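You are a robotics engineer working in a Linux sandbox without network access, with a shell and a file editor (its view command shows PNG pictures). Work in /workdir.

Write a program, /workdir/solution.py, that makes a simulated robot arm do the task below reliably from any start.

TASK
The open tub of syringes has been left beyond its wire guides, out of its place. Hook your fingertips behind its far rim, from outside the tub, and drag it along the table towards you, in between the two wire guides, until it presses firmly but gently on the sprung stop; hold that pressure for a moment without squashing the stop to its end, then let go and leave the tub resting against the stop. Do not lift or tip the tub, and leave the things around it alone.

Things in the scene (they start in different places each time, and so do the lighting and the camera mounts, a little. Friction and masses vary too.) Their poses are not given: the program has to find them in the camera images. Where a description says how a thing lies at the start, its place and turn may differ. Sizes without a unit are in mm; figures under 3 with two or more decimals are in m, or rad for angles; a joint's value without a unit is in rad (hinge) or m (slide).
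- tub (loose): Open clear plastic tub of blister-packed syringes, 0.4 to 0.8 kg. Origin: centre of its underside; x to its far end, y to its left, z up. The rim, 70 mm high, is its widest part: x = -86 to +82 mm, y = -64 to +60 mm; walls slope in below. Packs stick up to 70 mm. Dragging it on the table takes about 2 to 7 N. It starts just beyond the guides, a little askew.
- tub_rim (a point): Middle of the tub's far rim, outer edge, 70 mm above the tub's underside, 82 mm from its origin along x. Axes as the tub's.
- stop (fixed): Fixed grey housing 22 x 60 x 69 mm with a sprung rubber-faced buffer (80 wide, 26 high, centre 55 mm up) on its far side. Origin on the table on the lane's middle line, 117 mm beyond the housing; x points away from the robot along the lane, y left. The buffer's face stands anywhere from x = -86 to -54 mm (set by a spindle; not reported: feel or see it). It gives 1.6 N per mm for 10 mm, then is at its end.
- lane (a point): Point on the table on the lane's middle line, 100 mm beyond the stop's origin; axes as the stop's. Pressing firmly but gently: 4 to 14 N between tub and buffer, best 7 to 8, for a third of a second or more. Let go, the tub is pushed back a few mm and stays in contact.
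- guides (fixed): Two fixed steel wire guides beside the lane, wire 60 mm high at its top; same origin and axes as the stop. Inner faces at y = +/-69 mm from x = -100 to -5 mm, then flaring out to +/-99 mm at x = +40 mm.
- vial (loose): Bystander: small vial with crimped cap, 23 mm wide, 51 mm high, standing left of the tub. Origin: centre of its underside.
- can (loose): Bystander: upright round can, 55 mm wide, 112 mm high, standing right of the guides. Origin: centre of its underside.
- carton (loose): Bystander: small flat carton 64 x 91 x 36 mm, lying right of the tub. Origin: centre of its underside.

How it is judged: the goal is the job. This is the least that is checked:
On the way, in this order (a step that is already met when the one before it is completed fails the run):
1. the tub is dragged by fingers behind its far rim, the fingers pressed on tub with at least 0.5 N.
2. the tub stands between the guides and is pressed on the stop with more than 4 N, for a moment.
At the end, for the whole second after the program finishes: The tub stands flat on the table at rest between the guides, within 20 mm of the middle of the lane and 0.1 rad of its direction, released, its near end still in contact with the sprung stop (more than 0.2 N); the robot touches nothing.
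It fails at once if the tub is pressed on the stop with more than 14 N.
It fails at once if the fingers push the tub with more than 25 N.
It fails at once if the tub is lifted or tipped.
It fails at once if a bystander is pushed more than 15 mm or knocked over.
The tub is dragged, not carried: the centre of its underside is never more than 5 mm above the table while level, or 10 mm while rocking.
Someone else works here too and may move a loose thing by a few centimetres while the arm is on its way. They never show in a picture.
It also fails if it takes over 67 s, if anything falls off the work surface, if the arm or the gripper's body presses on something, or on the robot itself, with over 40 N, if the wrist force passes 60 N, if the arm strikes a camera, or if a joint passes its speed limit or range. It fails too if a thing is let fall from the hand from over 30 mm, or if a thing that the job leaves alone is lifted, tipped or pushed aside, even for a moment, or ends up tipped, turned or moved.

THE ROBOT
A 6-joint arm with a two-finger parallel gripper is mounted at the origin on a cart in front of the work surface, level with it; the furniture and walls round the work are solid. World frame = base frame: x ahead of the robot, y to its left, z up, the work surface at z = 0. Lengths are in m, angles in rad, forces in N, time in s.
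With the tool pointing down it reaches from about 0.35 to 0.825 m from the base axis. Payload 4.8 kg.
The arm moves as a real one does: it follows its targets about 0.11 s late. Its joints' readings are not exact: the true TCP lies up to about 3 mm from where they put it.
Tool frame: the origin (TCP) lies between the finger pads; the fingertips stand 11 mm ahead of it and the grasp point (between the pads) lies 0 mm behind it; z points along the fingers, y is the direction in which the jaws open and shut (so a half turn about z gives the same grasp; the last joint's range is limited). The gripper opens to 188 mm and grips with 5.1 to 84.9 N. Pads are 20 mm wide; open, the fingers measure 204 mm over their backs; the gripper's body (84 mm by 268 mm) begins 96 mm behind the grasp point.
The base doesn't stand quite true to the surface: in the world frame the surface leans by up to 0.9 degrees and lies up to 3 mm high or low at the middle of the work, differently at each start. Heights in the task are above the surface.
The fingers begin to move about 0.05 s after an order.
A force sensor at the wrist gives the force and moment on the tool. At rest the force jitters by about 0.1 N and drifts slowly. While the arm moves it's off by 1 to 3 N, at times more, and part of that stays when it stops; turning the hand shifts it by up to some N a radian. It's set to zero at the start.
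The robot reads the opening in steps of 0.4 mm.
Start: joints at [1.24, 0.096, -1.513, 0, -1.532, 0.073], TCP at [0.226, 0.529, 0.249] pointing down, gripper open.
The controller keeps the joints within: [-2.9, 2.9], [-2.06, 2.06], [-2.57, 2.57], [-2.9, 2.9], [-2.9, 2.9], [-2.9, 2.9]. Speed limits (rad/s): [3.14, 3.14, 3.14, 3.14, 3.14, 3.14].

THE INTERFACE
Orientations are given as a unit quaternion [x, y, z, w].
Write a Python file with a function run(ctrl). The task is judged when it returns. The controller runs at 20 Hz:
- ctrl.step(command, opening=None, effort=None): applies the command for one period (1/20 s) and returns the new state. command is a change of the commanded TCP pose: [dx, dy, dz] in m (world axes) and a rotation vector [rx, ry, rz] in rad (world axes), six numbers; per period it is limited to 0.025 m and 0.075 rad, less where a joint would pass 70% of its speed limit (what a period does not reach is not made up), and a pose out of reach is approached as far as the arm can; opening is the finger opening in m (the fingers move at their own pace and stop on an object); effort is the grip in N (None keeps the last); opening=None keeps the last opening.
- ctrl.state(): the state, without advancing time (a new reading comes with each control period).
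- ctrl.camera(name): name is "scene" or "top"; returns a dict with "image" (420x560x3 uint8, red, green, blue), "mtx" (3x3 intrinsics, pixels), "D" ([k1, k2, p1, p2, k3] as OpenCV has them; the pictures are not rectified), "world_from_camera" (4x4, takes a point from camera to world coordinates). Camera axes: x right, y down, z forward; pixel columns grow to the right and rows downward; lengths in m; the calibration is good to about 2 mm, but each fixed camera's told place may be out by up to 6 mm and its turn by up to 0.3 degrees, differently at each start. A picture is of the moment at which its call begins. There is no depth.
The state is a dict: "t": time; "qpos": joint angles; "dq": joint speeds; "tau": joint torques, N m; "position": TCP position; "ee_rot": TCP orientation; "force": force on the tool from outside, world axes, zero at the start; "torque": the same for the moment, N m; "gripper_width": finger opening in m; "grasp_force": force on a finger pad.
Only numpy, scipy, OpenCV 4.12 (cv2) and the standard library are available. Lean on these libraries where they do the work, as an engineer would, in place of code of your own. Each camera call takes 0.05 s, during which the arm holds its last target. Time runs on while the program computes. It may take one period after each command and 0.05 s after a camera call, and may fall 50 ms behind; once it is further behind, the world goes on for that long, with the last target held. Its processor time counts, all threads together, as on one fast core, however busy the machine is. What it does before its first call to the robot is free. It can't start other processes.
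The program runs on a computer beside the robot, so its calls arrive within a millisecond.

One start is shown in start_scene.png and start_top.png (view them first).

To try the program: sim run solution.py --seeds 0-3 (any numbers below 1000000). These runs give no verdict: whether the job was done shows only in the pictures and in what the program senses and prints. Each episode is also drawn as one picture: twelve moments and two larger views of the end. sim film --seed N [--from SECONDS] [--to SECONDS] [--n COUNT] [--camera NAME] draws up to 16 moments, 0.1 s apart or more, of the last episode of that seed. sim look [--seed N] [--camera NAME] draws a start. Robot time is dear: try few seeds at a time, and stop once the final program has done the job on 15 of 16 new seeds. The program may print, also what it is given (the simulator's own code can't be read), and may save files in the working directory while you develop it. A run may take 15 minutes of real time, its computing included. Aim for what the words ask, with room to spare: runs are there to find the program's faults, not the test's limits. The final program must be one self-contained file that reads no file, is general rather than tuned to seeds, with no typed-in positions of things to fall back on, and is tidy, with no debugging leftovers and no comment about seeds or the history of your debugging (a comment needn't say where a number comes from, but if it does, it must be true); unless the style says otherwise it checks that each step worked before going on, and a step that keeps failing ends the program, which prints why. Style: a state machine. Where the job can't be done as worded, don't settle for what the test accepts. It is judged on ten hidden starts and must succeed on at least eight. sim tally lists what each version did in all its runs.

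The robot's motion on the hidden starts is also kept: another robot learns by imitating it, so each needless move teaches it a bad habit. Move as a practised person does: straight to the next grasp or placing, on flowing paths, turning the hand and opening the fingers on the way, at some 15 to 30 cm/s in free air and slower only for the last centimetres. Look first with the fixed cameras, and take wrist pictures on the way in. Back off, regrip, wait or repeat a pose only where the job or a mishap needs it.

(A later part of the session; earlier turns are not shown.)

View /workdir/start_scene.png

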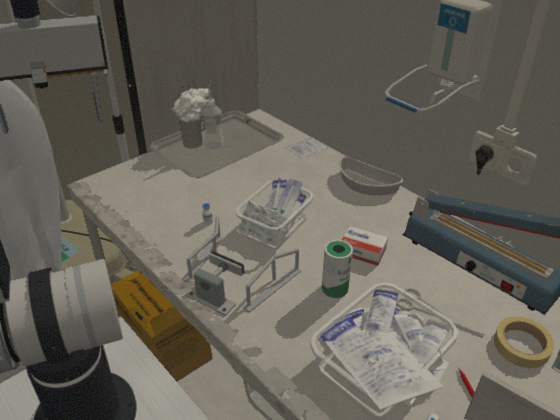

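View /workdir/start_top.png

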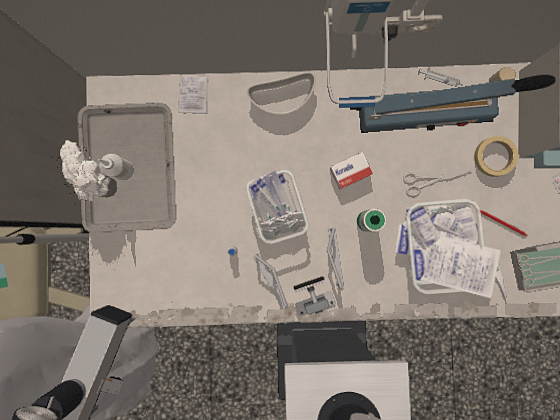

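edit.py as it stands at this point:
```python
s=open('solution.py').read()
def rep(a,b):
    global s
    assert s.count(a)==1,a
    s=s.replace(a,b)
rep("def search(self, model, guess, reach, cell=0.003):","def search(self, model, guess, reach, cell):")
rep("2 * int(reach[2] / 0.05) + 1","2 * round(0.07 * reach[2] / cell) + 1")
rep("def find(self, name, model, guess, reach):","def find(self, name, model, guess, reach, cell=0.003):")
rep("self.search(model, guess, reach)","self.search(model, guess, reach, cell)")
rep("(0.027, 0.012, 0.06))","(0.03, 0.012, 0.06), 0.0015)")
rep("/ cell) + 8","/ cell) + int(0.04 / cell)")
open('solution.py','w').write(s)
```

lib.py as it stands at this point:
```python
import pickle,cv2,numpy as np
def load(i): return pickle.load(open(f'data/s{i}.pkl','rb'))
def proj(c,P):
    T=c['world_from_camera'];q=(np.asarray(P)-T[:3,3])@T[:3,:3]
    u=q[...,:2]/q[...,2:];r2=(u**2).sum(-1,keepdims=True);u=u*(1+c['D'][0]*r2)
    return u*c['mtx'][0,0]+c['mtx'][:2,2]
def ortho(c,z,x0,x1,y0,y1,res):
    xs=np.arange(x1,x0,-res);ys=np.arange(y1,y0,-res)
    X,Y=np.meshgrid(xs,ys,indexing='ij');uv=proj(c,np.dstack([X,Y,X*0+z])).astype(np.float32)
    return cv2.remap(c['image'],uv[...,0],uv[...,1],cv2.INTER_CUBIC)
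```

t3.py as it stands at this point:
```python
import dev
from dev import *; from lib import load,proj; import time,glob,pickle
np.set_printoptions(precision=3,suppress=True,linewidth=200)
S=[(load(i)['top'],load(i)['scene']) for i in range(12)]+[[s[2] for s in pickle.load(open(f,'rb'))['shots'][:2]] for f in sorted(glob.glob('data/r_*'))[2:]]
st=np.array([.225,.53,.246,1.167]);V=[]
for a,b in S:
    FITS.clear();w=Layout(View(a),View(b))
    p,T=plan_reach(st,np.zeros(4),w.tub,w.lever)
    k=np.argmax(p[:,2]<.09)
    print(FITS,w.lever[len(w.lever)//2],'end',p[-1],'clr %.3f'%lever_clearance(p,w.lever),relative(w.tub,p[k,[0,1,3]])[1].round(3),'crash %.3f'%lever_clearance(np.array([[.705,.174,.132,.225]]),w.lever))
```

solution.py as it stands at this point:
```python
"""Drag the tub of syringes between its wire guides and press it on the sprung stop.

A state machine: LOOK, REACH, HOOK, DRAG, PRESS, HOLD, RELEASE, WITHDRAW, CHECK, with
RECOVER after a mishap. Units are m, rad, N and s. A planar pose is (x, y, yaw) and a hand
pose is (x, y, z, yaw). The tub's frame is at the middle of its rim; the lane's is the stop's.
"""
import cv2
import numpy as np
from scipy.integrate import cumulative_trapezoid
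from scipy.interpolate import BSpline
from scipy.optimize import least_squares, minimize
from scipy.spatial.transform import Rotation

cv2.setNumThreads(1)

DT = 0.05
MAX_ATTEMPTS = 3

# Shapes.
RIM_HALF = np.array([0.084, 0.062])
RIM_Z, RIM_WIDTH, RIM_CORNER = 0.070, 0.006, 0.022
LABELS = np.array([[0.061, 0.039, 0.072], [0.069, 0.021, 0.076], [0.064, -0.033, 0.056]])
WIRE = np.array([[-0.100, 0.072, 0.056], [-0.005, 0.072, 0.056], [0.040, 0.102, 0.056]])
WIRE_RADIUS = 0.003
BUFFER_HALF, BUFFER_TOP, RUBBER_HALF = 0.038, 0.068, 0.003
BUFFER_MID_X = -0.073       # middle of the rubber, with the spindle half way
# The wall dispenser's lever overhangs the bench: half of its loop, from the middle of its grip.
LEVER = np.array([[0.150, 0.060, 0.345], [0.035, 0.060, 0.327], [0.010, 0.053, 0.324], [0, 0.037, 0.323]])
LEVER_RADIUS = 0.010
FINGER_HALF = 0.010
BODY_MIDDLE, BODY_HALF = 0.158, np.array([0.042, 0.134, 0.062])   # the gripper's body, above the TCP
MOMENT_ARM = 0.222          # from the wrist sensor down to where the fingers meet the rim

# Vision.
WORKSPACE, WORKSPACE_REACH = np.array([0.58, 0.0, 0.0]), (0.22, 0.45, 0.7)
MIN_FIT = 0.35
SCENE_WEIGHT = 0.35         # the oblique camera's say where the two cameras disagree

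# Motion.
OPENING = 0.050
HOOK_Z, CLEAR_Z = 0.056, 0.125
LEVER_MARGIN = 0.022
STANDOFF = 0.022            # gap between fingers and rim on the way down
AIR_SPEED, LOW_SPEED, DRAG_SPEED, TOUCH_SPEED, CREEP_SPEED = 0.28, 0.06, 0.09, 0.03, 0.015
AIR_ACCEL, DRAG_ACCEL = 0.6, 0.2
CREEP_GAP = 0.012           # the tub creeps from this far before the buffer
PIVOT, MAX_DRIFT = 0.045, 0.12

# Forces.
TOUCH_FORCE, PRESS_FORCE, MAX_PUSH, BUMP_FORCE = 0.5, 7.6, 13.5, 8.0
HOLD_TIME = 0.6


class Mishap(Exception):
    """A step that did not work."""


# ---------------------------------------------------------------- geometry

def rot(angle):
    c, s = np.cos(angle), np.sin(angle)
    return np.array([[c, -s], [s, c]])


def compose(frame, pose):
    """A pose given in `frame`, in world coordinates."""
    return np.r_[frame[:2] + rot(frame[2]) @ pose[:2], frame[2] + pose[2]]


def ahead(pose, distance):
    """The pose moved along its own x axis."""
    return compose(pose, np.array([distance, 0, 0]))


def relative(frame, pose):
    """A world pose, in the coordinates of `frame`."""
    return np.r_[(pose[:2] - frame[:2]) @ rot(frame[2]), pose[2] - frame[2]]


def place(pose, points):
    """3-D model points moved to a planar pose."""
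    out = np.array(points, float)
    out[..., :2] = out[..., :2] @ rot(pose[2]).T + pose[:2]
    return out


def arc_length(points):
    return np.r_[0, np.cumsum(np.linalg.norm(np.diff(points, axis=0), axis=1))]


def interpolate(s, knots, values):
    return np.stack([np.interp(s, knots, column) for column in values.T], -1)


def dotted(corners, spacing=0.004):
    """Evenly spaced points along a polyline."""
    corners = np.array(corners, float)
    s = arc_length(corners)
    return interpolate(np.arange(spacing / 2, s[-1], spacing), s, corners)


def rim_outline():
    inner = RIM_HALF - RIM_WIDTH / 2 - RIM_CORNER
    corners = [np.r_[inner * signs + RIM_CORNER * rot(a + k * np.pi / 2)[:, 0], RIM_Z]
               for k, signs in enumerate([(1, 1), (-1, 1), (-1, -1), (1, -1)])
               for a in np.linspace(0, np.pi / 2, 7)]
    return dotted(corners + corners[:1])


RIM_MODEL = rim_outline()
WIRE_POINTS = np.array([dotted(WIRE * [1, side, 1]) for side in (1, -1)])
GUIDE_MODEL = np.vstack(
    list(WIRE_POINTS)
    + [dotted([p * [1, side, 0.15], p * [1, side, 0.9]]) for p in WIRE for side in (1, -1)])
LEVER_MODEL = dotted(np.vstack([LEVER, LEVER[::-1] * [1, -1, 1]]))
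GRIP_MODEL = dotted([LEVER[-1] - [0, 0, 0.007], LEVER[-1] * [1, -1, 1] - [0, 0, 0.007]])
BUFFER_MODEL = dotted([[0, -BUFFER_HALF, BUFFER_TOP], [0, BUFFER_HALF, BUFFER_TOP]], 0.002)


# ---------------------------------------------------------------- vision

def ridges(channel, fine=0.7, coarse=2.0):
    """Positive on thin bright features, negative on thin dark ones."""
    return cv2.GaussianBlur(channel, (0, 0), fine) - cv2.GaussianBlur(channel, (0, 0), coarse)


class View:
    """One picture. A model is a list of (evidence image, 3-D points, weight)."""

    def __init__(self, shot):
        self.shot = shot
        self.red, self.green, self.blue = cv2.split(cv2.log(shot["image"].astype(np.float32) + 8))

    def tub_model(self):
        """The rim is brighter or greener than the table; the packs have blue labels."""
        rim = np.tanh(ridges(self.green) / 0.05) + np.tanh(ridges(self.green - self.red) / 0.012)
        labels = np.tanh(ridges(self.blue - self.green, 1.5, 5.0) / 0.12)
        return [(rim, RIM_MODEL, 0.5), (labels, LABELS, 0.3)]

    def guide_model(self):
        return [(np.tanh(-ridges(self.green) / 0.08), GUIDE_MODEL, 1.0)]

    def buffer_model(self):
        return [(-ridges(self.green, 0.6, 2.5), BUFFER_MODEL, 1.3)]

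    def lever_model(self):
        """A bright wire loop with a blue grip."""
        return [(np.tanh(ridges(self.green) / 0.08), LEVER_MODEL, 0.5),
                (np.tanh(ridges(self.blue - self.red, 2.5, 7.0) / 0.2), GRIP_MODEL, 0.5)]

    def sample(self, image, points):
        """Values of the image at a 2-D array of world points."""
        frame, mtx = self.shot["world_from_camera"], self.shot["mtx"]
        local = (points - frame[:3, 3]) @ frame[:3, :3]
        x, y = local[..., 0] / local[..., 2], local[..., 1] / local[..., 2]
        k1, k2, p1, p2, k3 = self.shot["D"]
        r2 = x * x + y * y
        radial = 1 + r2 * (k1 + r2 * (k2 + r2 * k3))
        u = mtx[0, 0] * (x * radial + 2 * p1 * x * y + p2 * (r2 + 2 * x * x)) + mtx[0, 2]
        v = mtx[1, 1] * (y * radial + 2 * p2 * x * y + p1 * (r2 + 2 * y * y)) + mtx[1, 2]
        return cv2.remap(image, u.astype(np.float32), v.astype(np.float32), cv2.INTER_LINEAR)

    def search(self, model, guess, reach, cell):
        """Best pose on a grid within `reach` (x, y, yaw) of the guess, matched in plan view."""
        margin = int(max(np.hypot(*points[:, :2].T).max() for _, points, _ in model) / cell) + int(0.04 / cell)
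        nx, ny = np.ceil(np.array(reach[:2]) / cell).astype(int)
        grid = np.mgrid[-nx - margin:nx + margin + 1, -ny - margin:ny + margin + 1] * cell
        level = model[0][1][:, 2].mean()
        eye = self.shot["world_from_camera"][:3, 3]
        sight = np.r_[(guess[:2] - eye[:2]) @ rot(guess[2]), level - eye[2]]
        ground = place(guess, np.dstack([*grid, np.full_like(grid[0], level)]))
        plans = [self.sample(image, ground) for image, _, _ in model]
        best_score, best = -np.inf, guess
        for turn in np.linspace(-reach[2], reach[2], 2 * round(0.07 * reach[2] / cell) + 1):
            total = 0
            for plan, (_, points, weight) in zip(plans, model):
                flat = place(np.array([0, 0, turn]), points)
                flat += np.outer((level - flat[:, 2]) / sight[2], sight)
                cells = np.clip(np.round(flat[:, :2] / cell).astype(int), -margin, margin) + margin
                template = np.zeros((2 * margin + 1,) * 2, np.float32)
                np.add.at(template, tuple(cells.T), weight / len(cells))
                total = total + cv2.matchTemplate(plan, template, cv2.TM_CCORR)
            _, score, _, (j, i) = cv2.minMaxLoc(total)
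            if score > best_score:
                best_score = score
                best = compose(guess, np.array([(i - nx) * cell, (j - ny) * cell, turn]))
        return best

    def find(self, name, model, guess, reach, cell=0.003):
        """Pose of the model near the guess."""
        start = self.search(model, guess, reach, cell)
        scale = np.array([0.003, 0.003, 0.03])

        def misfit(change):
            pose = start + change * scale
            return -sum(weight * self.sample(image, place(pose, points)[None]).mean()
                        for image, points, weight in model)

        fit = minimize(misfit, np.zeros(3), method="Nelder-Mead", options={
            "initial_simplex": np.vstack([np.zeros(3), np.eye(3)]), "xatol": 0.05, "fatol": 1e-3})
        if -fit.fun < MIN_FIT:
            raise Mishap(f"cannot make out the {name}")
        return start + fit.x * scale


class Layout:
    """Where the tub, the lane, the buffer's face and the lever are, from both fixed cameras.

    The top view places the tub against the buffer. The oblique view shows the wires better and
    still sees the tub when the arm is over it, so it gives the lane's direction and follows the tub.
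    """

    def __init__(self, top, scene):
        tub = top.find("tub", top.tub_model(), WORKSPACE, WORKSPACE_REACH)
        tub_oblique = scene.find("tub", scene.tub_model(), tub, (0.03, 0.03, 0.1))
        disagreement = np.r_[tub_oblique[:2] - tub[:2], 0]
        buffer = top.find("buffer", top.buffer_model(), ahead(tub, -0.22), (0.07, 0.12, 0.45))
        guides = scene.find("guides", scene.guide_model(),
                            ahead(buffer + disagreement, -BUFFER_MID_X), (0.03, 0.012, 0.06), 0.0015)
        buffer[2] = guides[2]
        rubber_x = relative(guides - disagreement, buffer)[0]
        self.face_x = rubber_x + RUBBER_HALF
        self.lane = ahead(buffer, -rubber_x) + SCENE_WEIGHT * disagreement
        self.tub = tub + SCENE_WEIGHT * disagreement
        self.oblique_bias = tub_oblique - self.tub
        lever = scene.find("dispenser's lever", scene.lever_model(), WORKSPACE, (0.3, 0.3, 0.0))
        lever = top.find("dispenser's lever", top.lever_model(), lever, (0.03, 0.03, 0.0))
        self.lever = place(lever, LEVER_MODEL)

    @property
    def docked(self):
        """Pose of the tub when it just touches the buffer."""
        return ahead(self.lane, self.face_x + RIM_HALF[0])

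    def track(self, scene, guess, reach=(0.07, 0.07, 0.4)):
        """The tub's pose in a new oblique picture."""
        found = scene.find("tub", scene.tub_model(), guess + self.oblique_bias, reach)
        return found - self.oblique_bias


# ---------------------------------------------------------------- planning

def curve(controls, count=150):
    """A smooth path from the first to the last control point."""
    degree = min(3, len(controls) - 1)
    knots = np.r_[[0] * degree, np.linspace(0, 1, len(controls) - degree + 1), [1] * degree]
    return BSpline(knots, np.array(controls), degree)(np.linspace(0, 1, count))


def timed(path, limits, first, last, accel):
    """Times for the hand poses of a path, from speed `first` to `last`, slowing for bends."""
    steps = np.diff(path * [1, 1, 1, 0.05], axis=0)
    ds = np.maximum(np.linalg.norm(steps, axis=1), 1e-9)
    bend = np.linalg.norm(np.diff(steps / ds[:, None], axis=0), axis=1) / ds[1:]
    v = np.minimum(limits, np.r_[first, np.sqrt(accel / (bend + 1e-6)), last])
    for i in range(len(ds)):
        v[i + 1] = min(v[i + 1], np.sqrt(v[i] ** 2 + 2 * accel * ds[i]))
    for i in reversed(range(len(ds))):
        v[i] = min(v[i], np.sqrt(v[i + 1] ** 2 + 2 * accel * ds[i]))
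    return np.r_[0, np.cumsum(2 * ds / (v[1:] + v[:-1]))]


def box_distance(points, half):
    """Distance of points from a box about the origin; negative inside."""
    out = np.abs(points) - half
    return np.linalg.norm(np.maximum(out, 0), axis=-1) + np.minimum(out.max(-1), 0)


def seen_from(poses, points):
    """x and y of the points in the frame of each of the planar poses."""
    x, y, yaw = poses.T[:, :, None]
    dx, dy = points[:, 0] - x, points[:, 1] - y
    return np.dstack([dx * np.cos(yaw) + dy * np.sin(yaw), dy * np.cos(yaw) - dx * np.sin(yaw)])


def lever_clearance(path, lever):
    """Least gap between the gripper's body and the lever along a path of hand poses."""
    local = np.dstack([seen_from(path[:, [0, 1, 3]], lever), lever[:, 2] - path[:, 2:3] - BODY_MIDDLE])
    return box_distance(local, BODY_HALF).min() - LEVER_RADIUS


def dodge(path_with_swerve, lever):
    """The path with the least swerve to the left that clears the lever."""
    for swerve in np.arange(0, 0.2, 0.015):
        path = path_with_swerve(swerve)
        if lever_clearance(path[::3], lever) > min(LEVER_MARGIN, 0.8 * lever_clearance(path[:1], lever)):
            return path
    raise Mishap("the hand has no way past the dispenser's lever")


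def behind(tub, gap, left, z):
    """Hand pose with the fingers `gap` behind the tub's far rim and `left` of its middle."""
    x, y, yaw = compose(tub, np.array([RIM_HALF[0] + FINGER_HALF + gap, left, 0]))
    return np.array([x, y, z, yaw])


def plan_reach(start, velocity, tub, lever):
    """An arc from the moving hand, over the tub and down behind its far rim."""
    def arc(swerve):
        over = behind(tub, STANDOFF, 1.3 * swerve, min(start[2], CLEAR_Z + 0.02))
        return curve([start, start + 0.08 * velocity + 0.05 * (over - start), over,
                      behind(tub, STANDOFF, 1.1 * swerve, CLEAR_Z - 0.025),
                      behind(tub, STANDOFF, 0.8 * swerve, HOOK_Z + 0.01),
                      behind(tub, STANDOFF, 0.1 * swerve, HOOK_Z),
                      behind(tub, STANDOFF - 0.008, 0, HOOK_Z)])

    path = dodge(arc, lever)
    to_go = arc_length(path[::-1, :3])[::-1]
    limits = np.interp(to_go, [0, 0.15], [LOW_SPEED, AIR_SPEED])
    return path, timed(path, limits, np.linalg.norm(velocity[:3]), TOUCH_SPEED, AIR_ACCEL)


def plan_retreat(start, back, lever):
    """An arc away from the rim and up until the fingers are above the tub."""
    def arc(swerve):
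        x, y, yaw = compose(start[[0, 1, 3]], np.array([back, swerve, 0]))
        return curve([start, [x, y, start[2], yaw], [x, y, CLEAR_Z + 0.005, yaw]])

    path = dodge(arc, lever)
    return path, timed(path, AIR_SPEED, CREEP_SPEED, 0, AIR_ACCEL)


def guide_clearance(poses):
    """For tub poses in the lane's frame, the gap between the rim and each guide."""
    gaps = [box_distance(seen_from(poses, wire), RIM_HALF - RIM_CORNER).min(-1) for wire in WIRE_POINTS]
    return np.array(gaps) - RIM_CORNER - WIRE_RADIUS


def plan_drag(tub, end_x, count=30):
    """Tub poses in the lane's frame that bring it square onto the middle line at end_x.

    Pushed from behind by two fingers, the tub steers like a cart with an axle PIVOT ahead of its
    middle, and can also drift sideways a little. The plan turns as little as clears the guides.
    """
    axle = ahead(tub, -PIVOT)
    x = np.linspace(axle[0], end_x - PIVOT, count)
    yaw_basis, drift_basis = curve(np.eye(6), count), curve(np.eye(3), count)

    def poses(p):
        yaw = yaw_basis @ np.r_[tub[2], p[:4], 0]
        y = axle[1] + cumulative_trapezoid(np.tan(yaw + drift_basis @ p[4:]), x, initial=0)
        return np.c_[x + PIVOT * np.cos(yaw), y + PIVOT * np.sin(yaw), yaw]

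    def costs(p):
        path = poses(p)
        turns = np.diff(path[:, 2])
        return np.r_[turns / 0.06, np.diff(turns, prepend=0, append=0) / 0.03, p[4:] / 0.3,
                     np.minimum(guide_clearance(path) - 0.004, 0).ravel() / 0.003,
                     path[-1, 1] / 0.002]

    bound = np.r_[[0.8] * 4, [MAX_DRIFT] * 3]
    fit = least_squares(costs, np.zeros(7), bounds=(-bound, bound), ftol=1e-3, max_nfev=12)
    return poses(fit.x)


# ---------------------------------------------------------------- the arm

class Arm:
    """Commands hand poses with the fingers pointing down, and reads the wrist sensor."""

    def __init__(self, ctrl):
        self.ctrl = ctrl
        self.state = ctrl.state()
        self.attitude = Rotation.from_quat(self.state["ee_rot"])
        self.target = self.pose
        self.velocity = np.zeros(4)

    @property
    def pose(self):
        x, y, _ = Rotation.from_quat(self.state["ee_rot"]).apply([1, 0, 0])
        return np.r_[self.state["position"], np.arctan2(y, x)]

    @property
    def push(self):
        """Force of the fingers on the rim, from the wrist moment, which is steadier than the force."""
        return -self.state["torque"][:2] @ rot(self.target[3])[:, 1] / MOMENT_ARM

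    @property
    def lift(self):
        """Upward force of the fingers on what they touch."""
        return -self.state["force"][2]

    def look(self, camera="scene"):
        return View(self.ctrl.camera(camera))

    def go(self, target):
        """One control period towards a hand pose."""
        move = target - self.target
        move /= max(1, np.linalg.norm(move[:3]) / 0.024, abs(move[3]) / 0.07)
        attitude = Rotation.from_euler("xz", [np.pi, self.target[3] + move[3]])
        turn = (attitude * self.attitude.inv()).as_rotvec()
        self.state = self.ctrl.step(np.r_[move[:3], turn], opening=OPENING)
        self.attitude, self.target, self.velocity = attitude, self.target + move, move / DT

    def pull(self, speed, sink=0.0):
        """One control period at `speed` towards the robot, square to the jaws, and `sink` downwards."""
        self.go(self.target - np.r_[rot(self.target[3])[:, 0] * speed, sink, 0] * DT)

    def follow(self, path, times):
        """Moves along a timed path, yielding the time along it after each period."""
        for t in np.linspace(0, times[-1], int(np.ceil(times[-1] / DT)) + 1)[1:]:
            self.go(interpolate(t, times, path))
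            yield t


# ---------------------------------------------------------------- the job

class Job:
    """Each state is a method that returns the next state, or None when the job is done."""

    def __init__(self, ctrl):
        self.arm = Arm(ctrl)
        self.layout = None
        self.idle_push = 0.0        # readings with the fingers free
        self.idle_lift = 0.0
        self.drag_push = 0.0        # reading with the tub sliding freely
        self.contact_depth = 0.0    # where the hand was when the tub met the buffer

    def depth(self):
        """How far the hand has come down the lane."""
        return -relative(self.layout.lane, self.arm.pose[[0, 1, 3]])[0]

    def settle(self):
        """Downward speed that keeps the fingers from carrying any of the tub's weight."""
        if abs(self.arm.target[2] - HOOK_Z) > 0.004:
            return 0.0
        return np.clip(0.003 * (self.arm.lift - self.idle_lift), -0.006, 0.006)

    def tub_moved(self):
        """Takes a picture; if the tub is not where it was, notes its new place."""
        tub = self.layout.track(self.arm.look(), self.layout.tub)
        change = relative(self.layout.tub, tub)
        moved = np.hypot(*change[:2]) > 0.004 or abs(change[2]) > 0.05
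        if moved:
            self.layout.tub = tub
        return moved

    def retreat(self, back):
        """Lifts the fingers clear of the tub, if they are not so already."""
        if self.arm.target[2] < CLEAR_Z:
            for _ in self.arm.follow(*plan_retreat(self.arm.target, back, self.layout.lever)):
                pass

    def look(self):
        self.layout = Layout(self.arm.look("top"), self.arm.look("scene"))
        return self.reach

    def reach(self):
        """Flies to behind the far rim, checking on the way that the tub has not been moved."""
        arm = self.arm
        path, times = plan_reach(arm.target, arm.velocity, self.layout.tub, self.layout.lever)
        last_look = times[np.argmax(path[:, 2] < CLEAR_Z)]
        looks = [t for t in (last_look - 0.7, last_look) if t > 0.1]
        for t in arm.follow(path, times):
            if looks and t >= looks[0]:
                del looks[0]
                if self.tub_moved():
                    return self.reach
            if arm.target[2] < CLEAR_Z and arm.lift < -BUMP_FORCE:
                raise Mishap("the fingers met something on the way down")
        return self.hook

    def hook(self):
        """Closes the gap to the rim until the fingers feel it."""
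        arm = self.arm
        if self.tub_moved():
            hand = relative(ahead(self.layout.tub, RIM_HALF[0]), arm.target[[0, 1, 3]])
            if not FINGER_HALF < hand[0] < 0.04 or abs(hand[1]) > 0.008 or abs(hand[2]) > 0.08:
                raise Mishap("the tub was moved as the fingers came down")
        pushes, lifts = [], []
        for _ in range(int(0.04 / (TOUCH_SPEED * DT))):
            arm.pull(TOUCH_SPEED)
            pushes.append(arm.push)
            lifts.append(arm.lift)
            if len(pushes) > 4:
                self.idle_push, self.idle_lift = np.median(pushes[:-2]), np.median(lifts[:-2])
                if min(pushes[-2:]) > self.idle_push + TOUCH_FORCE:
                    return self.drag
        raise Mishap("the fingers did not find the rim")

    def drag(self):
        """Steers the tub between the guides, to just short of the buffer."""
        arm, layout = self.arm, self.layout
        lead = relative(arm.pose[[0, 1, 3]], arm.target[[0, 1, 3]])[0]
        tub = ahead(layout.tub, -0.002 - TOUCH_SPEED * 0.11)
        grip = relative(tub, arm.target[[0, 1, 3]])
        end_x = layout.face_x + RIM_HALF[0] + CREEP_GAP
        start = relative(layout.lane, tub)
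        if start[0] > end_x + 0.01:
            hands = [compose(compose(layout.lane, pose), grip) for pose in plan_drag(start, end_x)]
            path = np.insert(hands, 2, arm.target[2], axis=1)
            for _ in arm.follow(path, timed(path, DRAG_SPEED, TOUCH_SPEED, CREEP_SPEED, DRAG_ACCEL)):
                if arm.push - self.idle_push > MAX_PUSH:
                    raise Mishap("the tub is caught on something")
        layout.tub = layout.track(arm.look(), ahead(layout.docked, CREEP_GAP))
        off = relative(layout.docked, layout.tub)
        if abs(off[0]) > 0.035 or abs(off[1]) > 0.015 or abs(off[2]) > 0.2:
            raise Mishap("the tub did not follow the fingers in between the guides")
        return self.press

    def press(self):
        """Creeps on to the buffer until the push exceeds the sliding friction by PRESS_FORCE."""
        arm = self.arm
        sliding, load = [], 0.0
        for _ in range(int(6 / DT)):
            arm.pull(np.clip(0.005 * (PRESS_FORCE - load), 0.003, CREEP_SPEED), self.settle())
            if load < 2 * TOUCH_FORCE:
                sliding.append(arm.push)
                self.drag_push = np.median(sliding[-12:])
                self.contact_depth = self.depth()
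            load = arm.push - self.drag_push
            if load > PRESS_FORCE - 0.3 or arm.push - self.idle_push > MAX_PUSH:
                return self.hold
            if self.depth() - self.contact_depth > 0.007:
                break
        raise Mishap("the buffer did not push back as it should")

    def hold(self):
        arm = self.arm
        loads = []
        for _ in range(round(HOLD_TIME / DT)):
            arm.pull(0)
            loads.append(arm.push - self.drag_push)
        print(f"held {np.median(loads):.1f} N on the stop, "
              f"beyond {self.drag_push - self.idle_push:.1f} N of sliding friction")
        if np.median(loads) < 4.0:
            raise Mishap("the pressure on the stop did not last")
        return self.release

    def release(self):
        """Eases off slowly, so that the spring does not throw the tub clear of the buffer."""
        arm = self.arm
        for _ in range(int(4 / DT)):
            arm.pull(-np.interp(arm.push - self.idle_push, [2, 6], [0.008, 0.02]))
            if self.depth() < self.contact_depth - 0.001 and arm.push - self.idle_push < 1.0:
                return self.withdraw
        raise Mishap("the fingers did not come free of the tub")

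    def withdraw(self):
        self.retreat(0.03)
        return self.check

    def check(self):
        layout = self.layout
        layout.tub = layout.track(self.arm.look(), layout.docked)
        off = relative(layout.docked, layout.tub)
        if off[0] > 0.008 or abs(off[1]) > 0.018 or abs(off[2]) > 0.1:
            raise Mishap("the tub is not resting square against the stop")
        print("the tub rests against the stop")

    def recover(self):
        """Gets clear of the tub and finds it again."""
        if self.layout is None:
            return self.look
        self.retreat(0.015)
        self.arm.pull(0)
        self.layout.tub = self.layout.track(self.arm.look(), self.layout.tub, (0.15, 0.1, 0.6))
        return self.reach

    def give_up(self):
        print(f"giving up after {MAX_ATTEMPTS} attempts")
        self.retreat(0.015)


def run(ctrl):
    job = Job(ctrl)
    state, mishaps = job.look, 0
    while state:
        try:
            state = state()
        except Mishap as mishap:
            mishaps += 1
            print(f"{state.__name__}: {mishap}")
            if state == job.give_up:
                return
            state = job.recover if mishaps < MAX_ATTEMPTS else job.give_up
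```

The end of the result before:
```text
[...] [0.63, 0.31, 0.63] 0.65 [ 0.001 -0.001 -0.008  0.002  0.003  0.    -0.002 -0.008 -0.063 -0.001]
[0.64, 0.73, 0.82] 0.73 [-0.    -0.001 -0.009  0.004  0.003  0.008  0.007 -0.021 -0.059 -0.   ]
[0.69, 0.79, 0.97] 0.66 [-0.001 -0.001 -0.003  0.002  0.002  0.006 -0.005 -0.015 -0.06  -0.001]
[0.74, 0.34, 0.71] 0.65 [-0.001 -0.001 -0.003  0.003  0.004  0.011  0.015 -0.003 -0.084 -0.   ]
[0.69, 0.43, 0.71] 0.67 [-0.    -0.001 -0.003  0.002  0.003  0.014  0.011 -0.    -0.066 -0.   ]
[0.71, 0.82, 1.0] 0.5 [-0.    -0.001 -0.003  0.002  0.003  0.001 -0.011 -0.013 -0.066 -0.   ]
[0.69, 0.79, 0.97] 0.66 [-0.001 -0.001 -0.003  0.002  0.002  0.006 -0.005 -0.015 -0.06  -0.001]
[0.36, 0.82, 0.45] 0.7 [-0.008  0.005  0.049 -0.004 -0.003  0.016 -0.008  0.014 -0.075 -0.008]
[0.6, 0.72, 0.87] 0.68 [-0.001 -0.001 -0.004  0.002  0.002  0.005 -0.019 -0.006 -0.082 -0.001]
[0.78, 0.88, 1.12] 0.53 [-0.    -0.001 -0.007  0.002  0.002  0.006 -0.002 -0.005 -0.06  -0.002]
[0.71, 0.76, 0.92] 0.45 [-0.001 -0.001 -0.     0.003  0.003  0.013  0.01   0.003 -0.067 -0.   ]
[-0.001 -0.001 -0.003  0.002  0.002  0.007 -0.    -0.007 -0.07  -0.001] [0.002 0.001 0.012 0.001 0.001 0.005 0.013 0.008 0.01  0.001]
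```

```bash
cd /workdir; cat > edit.py <<'E'
s=open('solution.py').read()
def rep(a,b,n=1):
    global s
    assert s.count(a)==n,(a,s.count(a))
    s=s.replace(a,b)
rep('''    def guide_model(self):
        return [(np.tanh(-ridges(self.green) / 0.08), GUIDE_MODEL, 1.0)]
''','''    def guide_models(self):
        """Depending on the light, the wires are darker or bluer than the table."""
        darker = np.tanh(-ridges(self.green) / 0.08)
        bluer = np.tanh(ridges(self.blue - self.green, 0.9, 2.5) / 0.012)
        return [(darker, GUIDE_MODEL, 1.0)], [(bluer, GUIDE_MODEL, 1.0)]
''')
rep('''    def buffer_model(self):
''','''    def buffer_model(self):
        """The rubber face is a black bar."""
''')
rep('''    def find(self, name, model, guess, reach, cell=0.003):
        """Pose of the model near the guess."""
''','''    def fit(self, model, guess, reach, cell):
        """How well the model fits near the guess, and its pose."""
''')
rep('''        fit = minimize(''','''        best = minimize(''')
rep('''        if -fit.fun < MIN_FIT:
            raise Mishap(f"cannot make out the {name}")
        return start + fit.x * scale
''','''        return -best.fun, start + best.x * scale

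    def find(self, name, guess, reach, *models, cell=0.003):
        """Pose of a thing near the guess, by whichever of its models fits best."""
        score, pose = max((self.fit(model, guess, reach, cell) for model in models), key=lambda f: f[0])
        if score < MIN_FIT:
            raise Mishap(f"cannot make out the {name}")
        return pose
''')
rep('top.find("tub", top.tub_model(), WORKSPACE, WORKSPACE_REACH)','top.find("tub", WORKSPACE, WORKSPACE_REACH, top.tub_model())')
rep('scene.find("tub", scene.tub_model(), tub, (0.03, 0.03, 0.1))','scene.find("tub", tub, (0.03, 0.03, 0.1), scene.tub_model())')
rep('top.find("buffer", top.buffer_model(), ahead(tub, -0.22), (0.07, 0.12, 0.45))','top.find("buffer", ahead(tub, -0.22), (0.07, 0.12, 0.45), top.buffer_model())')
rep('''scene.guide_model(),
                            ahead(buffer + disagreement, -BUFFER_MID_X), (0.03, 0.012, 0.06), 0.0015)''','''ahead(buffer + disagreement, -BUFFER_MID_X), (0.03, 0.012, 0.06),
                            *scene.guide_models(), cell=0.0015)''')
rep('scene.lever_model(), WORKSPACE, (0.3, 0.3, 0.0))','WORKSPACE, (0.3, 0.3, 0.0), scene.lever_model())')
rep('top.lever_model(), lever, (0.03, 0.03, 0.0))','lever, (0.03, 0.03, 0.0), top.lever_model())')
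rep('scene.tub_model(), guess + self.oblique_bias, reach)','guess + self.oblique_bias, reach, scene.tub_model())')
rep("0.072, 0.056], [-0.005, 0.072, 0.056], [0.040, 0.102, 0.056]","0.072, 0.057], [-0.005, 0.072, 0.057], [0.040, 0.102, 0.057]")
rep('''        lead = relative(arm.pose[[0, 1, 3]], arm.target[[0, 1, 3]])[0]
        tub = ahead(layout.tub, -0.002 - TOUCH_SPEED * 0.11)
''','''        # The touch took a period or two to feel, and the arm's target runs ahead of the arm.
        tub = ahead(layout.tub, -TOUCH_SPEED * (1.5 * DT + ARM_LAG))
''')
rep("DT = 0.05\n","DT = 0.05\nARM_LAG = 0.11\n")
open('solution.py','w').write(s)
E
python3 edit.py; sed -i '1s/.*/sed '"'"'s\/^        if score < MIN_FIT:\/        FITS.append(round(float(score),2))\\n\&\/'"'"' solution.py > dev.py/' mkdev.sh; head -1 mkdev.sh; sh mkdev.sh
cat > t3.py <<'E'
from dev import *; from lib import load,proj; import time,glob,pickle
np.set_printoptions(precision=3,suppress=True,linewidth=200)
S=[(load(i)['top'],load(i)['scene']) for i in range(12)]+[[s[2] for s in pickle.load(open(f,'rb'))['shots'][:2]] for f in sorted(glob.glob('data/r_*'))[2:]]
for a,b in S:
    FITS.clear();t=time.time();w=Layout(View(a),View(b));print('%.2f'%(time.time()-t),FITS,'%.3f'%w.face_x,relative(w.lane,w.tub))
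E
python3 t3.py
spoof(){ python3 - "$1" "$2" <<'E'
import sys
s=open('dev.py').read().replace("    Layout.track=track\n","""    OFF=np.array(%s)
    ini=Layout.__init__
    def init(self,*a): ini(self,*a); self.tub=compose(self.tub,OFF)
    Layout.__init__=init
    cnt=[0]
    def fake(self,*a):
        p=track(self,*a); cnt[0]+=1
        return compose(p,OFF) if cnt[0]<=%s else p
    Layout.track=fake
"""%(sys.argv[1],sys.argv[2]))
open('spoof.py','w').write(s)
E
}
spoof "[-0.03,0.02,0.1]" 1; sim run spoof.py --seeds 24; spoof "[0.015,0.03,-0.1]" 2; sim run spoof.py --seeds 25;  spoof "[-0.03,0.01,0]" 2; sim run spoof.py --seeds 26; python3 pl.py -3 0 v
```

View /workdir/a.png

```text
sed 's/^        if score < MIN_FIT:/        FITS.append(round(float(score),2))\n&/' solution.py > dev.py
0.18 [1.09, 0.69, 1.06, 0.75, 0.78, 0.55] -0.052 [ 0.147 -0.019  0.019]
0.17 [0.82, 0.56, 0.88, 0.66, 0.82, 0.61] -0.061 [ 0.149  0.013 -0.179]
0.17 [1.04, 0.63, 1.15, 0.67, 0.82, 0.62] -0.070 [ 0.144  0.007 -0.117]
0.17 [0.92, 0.73, 0.83, 0.82, 0.79, 0.69] -0.055 [ 0.151 -0.017  0.   ]
0.17 [0.68, 0.89, 1.13, 0.88, 0.85, 0.61] -0.063 [ 0.137  0.015 -0.1  ]
0.17 [0.72, 0.82, 1.06, 0.85, 0.82, 0.59] -0.068 [ 0.152 -0.002 -0.025]
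0.18 [0.56, 0.75, 0.67, 0.82, 0.8, 0.52] -0.060 [ 0.15  -0.017  0.129]
0.18 [0.91, 0.8, 0.92, 0.73, 0.79, 0.58] -0.078 [ 0.156 -0.    -0.064]
0.17 [0.78, 0.86, 1.17, 0.69, 0.85, 0.62] -0.056 [ 0.136 -0.005 -0.16 ]
0.17 [0.85, 0.95, 1.06, 0.86, 0.77, 0.64] -0.086 [ 0.137 -0.003 -0.092]
0.17 [1.04, 0.57, 0.56, 0.82, 0.76, 0.53] -0.068 [ 0.144  0.015 -0.059]
0.18 [1.04, 0.63, 1.07, 0.71, 0.74, 0.65] -0.074 [0.155 0.001 0.001]
0.18 [1.06, 0.61, 1.07, 0.79, 0.7, 0.7] -0.060 [ 0.146 -0.001 -0.163]
0.17 [0.85, 0.76, 1.14, 0.72, 0.84, 0.68] -0.078 [0.159 0.007 0.002]
0.17 [0.91, 0.7, 0.58, 0.64, 0.81, 0.57] -0.059 [0.157 0.018 0.122]
0.17 [0.68, 0.78, 0.56, 0.73, 0.85, 0.5] -0.057 [ 0.139 -0.01  -0.174]
0.17 [1.02, 0.99, 0.6, 0.79, 0.82, 0.61] -0.054 [ 0.151 -0.022  0.032]
0.17 [0.88, 0.88, 1.1, 0.74, 0.84, 0.69] -0.076 [0.14  0.011 0.081]
0.17 [1.06, 0.78, 0.65, 0.68, 0.77, 0.66] -0.059 [ 0.152 -0.002  0.139]
0.17 [0.96, 0.63, 0.94, 0.8, 0.78, 0.64] -0.059 [ 0.149  0.011 -0.115]
0.17 [1.02, 0.99, 0.6, 0.79, 0.82, 0.61] -0.054 [ 0.151 -0.022  0.032]
0.17 [0.8, 0.58, 0.74, 0.82, 0.77, 0.66] -0.061 [ 0.149 -0.005 -0.078]
0.17 [0.94, 0.88, 0.72, 0.72, 0.89, 0.65] -0.076 [0.157 0.003 0.056]
0.17 [1.01, 0.64, 1.11, 0.87, 0.79, 0.7] -0.055 [ 0.151 -0.005 -0.068]
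0.17 [0.87, 0.86, 1.09, 0.76, 0.69, 0.63] -0.065 [ 0.135 -0.001 -0.166]
seed 24: ran (11.27 s, 0.17 s of it while the program computed)
  peaks (forces smoothed over 0.04 s; joint_speed as a share of its limit): {'wrist_N': 9.32, 'joint_speed': 0.15}
  printed:
      t 1.68 reach tub [ 0.148  0.007 -0.021] hand [-0.074  0.166  0.475] z 0.189
      t 2.42 reach tub [ 0.146  0.007 -0.016] hand [0.064 0.047 0.139] z 0.135
      t 3.58 hook tub [ 0.147  0.007 -0.024] hand [0.112 0.001 0.013] z 0.056
      t 5.83 drag tub [ 0.016 -0.002  0.017] hand [ 0.098 -0.    -0.014] z 0.057
    held 7.6 N on the stop, beyond 1.5 N of sliding friction
    creep 18.7 compress 4.4
      t 9.97 check tub [-0.004 -0.003  0.012] hand [ 0.131  0.003 -0.006] z 0.124
    the tub rests against the stop
    [0.68, 0.7, 0.99, 0.79, 0.81, 0.58, 0.73, 0.8, 0.83, 0.81, 0.85]
seed 24 drawn, picture: /workdir/pics/film_28_24.png
1 run
seed 25: ran (13.18 s, 0.28 s of it while the program computed)
  peaks (forces smoothed over 0.04 s; joint_speed as a share of its limit): {'wrist_N': 9.19, 'joint_speed': 0.16}
  printed:
      t 1.82 reach tub [ 0.122 -0.011  0.166] hand [-0.015  0.163  0.266] z 0.185
      t 2.57 reach tub [ 0.122 -0.011  0.158] hand [ 0.11   0.033 -0.053] z 0.134
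      t 3.42 hook tub [ 0.122 -0.011  0.161] hand [ 0.13   0.015 -0.107] z 0.056
    hook: the tub was moved as the fingers came down
      t 4.33 recover tub [ 0.122 -0.011  0.158] hand [ 0.14   0.014 -0.105] z 0.127
      t 4.73 reach tub [ 0.121 -0.011  0.155] hand [ 0.129  0.007 -0.037] z 0.130
      t 5.53 hook tub [ 0.122 -0.011  0.159] hand [ 0.115 -0.002 -0.002] z 0.057
      t 8.03 drag tub [0.016 0.001 0.012] hand [ 0.096 -0.006 -0.02 ] z 0.057
    held 7.5 N on the stop, beyond 1.4 N of sliding friction
    creep 15.3 compress 3.8
      t 11.83 check tub [-0.001  0.002  0.013] hand [ 0.132 -0.005 -0.015] z 0.124
    the tub rests against the stop
    [1.06, 0.79, 0.67, 0.85, 0.73, 0.52, 0.75, 0.77, 0.79, 0.78, 0.77, 0.78, 0.75, 0.74]
seed 25 drawn, picture: /workdir/pics/film_29_25.png
1 run
seed 26: ran (12.18 s, 0.23 s of it while the program computed)
  peaks (forces smoothed over 0.04 s; joint_speed as a share of its limit): {'wrist_N': 23.84, 'joint_speed': 0.16}
  printed:
      t 1.87 reach tub [ 0.117 -0.016 -0.057] hand [-0.055  0.158  0.367] z 0.183
      t 2.62 reach tub [ 0.116 -0.016 -0.066] hand [0.067 0.027 0.054] z 0.135
    reach: the fingers met something on the way down
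      t 4.08 recover tub [ 0.117 -0.015 -0.067] hand [0.102 0.009 0.007] z 0.129
      t 4.43 reach tub [ 0.118 -0.015 -0.067] hand [0.109 0.006 0.007] z 0.135
      t 5.23 hook tub [ 0.118 -0.015 -0.063] hand [ 0.113 -0.003 -0.005] z 0.059
      t 7.23 drag tub [ 0.017  0.    -0.006] hand [ 0.097 -0.002  0.004] z 0.059
    held 7.6 N on the stop, beyond 1.1 N of sliding friction
    creep 14.6 compress 4.0
      t 10.88 check tub [ 0.001  0.001 -0.002] hand [ 0.131 -0.002  0.003] z 0.127
    the tub rests against the stop
    [0.9, 0.79, 0.65, 0.8, 0.72, 0.58, 0.81, 0.75, 0.8, 0.77, 0.76, 0.78, 0.79]
seed 26 drawn, picture: /workdir/pics/film_30_26.png
1 run
```

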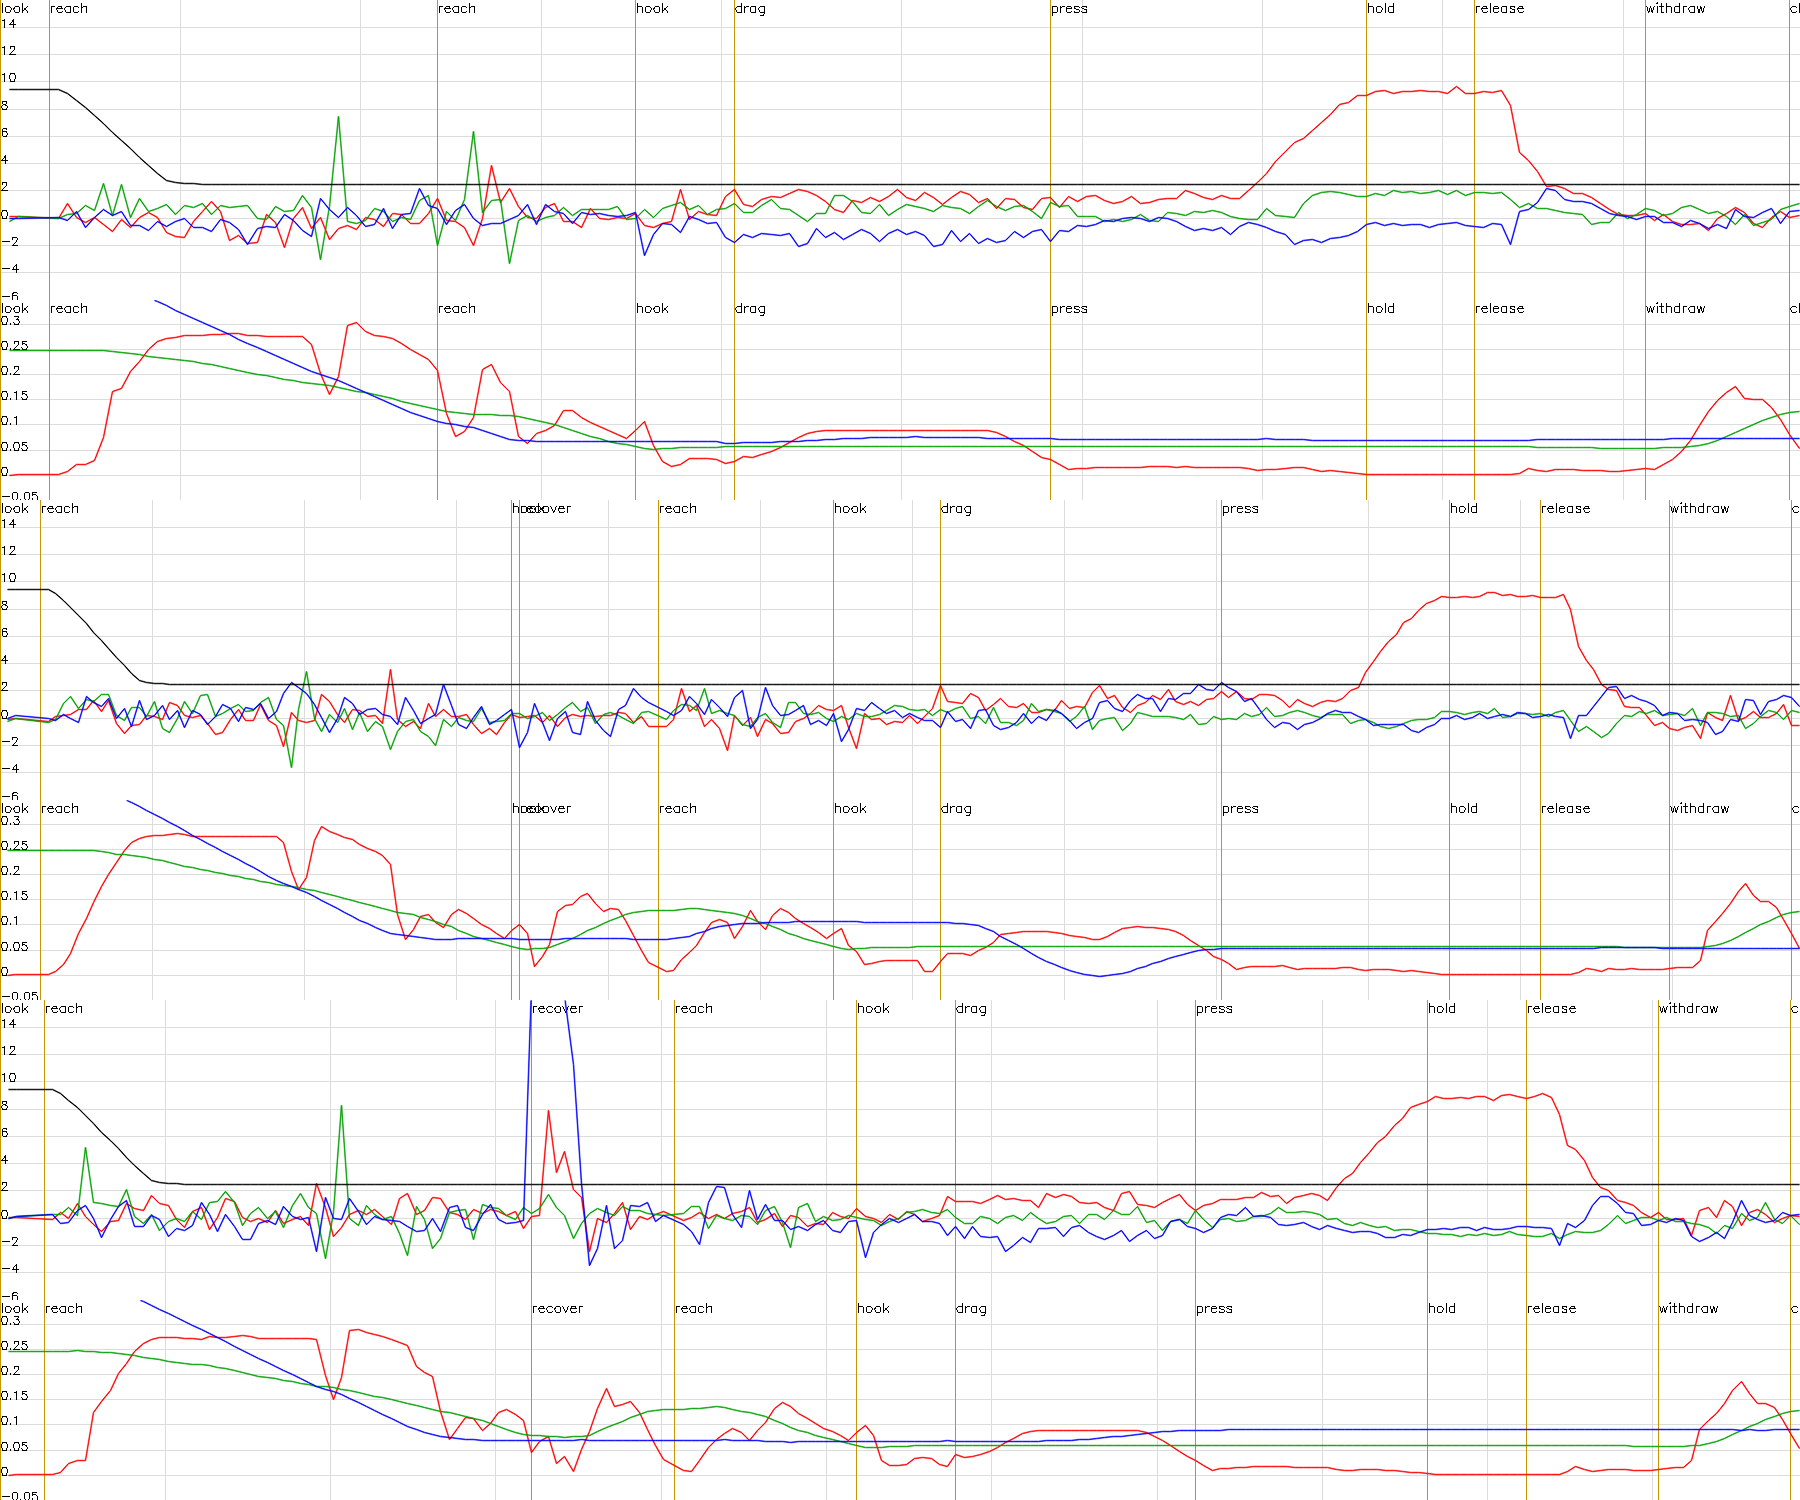

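```bash
cd /workdir; cat > edit.py <<'E'
s=open('solution.py').read()
def rep(a,b,n=1):
    global s
    assert s.count(a)==n,(a,s.count(a))
    s=s.replace(a,b)
a=s.index('        """Flies to behind');b=s.index('        return self.hook')
s=s[:a]+'''        """Flies to behind the far rim, checking before it comes down that the tub is still there."""
        arm = self.arm
        high = arm.target[2] > CLEAR_Z
        for _ in arm.follow(*plan_reach(arm.target, arm.velocity, self.layout.tub, self.layout.lever)):
            if high and arm.target[2] < CLEAR_Z:
                high = False
                if self.tub_moved():
                    return self.reach
            if not high and arm.lift < -BUMP_FORCE:
                arm.go(arm.pose + [0, 0, 0.01, 0])
                raise Mishap("the fingers met something on the way down")
'''+s[b:]
rep('''yielding the time along it after each period."""''','''yielding after each period."""''')
rep("            yield t\n","            yield\n")
rep('''            for _ in arm.follow(path, timed(path, DRAG_SPEED, TOUCH_SPEED, CREEP_SPEED, DRAG_ACCEL)):
                if arm.push - self.idle_push > MAX_PUSH:
                    raise Mishap("the tub is caught on something")
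''','''            pushes = []
            for _ in arm.follow(path, timed(path, DRAG_SPEED, TOUCH_SPEED, CREEP_SPEED, DRAG_ACCEL)):
                pushes.append(arm.push)
                if arm.push - self.idle_push > MAX_PUSH:
                    raise Mishap("the tub is caught on something")
            self.sliding_limit = np.median(pushes) + 1.5
''')
rep("self.drag_push = np.median(sliding[-12:])","self.drag_push = min(np.median(sliding[-12:]), self.sliding_limit)")
rep('''        self.contact_depth = 0.0 ''','''        self.sliding_limit = np.inf  # a higher reading is more than sliding friction
        self.contact_depth = 0.0 ''')
s=s.replace("= 0.0        # reading","= 0.0         # reading").replace("= 0.0    # where the hand","= 0.0     # where the hand")
rep('''    def look(self):
''','''    def look(self):
        """Finds everything with the fixed cameras."""
''')
rep('''    def hold(self):
''','''    def hold(self):
        """Keeps the hand still, and checks that the pressure lasts."""
''')
rep('''    def withdraw(self):
''','''    def withdraw(self):
        """Takes the hand away."""
''')
rep('''    def check(self):
''','''    def check(self):
        """Sees that the tub has stayed at the stop."""
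''')
rep('''    def give_up(self):
''','''    def give_up(self):
        """Ends the program with the hand clear of the tub."""
''')
open('solution.py','w').write(s)
E
python3 edit.py; sh mkdev.sh
python3 - <<'E'
s=open('dev.py').read().replace("    Layout.track=track\n","""    Layout.track=track
    lk=Job.look
    def look(self):
        nxt=lk(self);a=self.arm;T=self.layout.tub;sg=np.sign(relative(self.layout.lane,T)[1])
        H=lambda y,z:np.insert(compose(T,np.array([-.01,-sg*y,0])),2,z)
        for c,v in (([a.target,H(.108,.2),H(.108,.15),H(.108,.056)],.25),([H(.108,.056),H(.07,.056)],.03),([H(.07,.056),H(.1,.056),H(.1,.2)],.1)):
            p=curve(c)
            for _ in a.follow(p,timed(p,v,0,0,.4)):pass
        a.pull(0)
        return nxt
    Job.look=look
""")
open('spoof.py','w').write(s)
E
sim run spoof.py --seeds 17; sim run spoof.py --seeds 5;  python3 pl.py -2 0 v
```

View /workdir/a.png

```text
seed 17: ran (17.17 s, 0.23 s of it while the program computed)
  peaks (forces smoothed over 0.04 s; joint_speed as a share of its limit): {'wrist_N': 8.88, 'joint_speed': 0.21}
  printed:
      t 7.28 reach tub [ 0.122 -0.042  0.059] hand [ 0.109  0.095 -0.024] z 0.141
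      t 8.68 hook tub [ 0.123 -0.042  0.057] hand [0.111 0.005 0.002] z 0.058
      t 11.97 drag tub [ 0.015 -0.004  0.003] hand [ 0.096 -0.    -0.016] z 0.063
    held 7.6 N on the stop, beyond 1.4 N of sliding friction
    creep 16.3 compress 4.0
      t 15.82 check tub [-0.001 -0.002 -0.001] hand [0.129 0.004 0.006] z 0.130
    the tub rests against the stop
    [1.02, 0.99, 0.6, 0.79, 0.82, 0.61, 1.01, 1.01, 0.97, 0.97]
seed 17 drawn, picture: /workdir/pics/film_31_17.png
1 run
seed 5: ran (17.52 s, 0.23 s of it while the program computed)
  peaks (forces smoothed over 0.04 s; joint_speed as a share of its limit): {'wrist_N': 9.04, 'joint_speed': 0.22}
  printed:
      t 7.53 reach tub [ 0.12   0.038 -0.131] hand [ 0.106 -0.035  0.029] z 0.141
      t 8.62 hook tub [ 0.121  0.038 -0.143] hand [ 0.113 -0.001  0.012] z 0.058
      t 12.32 drag tub [0.015 0.001 0.013] hand [ 0.093 -0.001 -0.001] z 0.059
    held 7.6 N on the stop, beyond 1.3 N of sliding friction
    creep 14.3 compress 4.1
      t 16.18 check tub [ 0.    -0.002  0.008] hand [ 0.126  0.    -0.007] z 0.127
    the tub rests against the stop
    [0.68, 0.89, 1.13, 0.88, 0.85, 0.61, 0.8, 0.84, 0.97, 0.96]
seed 5 drawn, picture: /workdir/pics/film_32_5.png
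1 run
```

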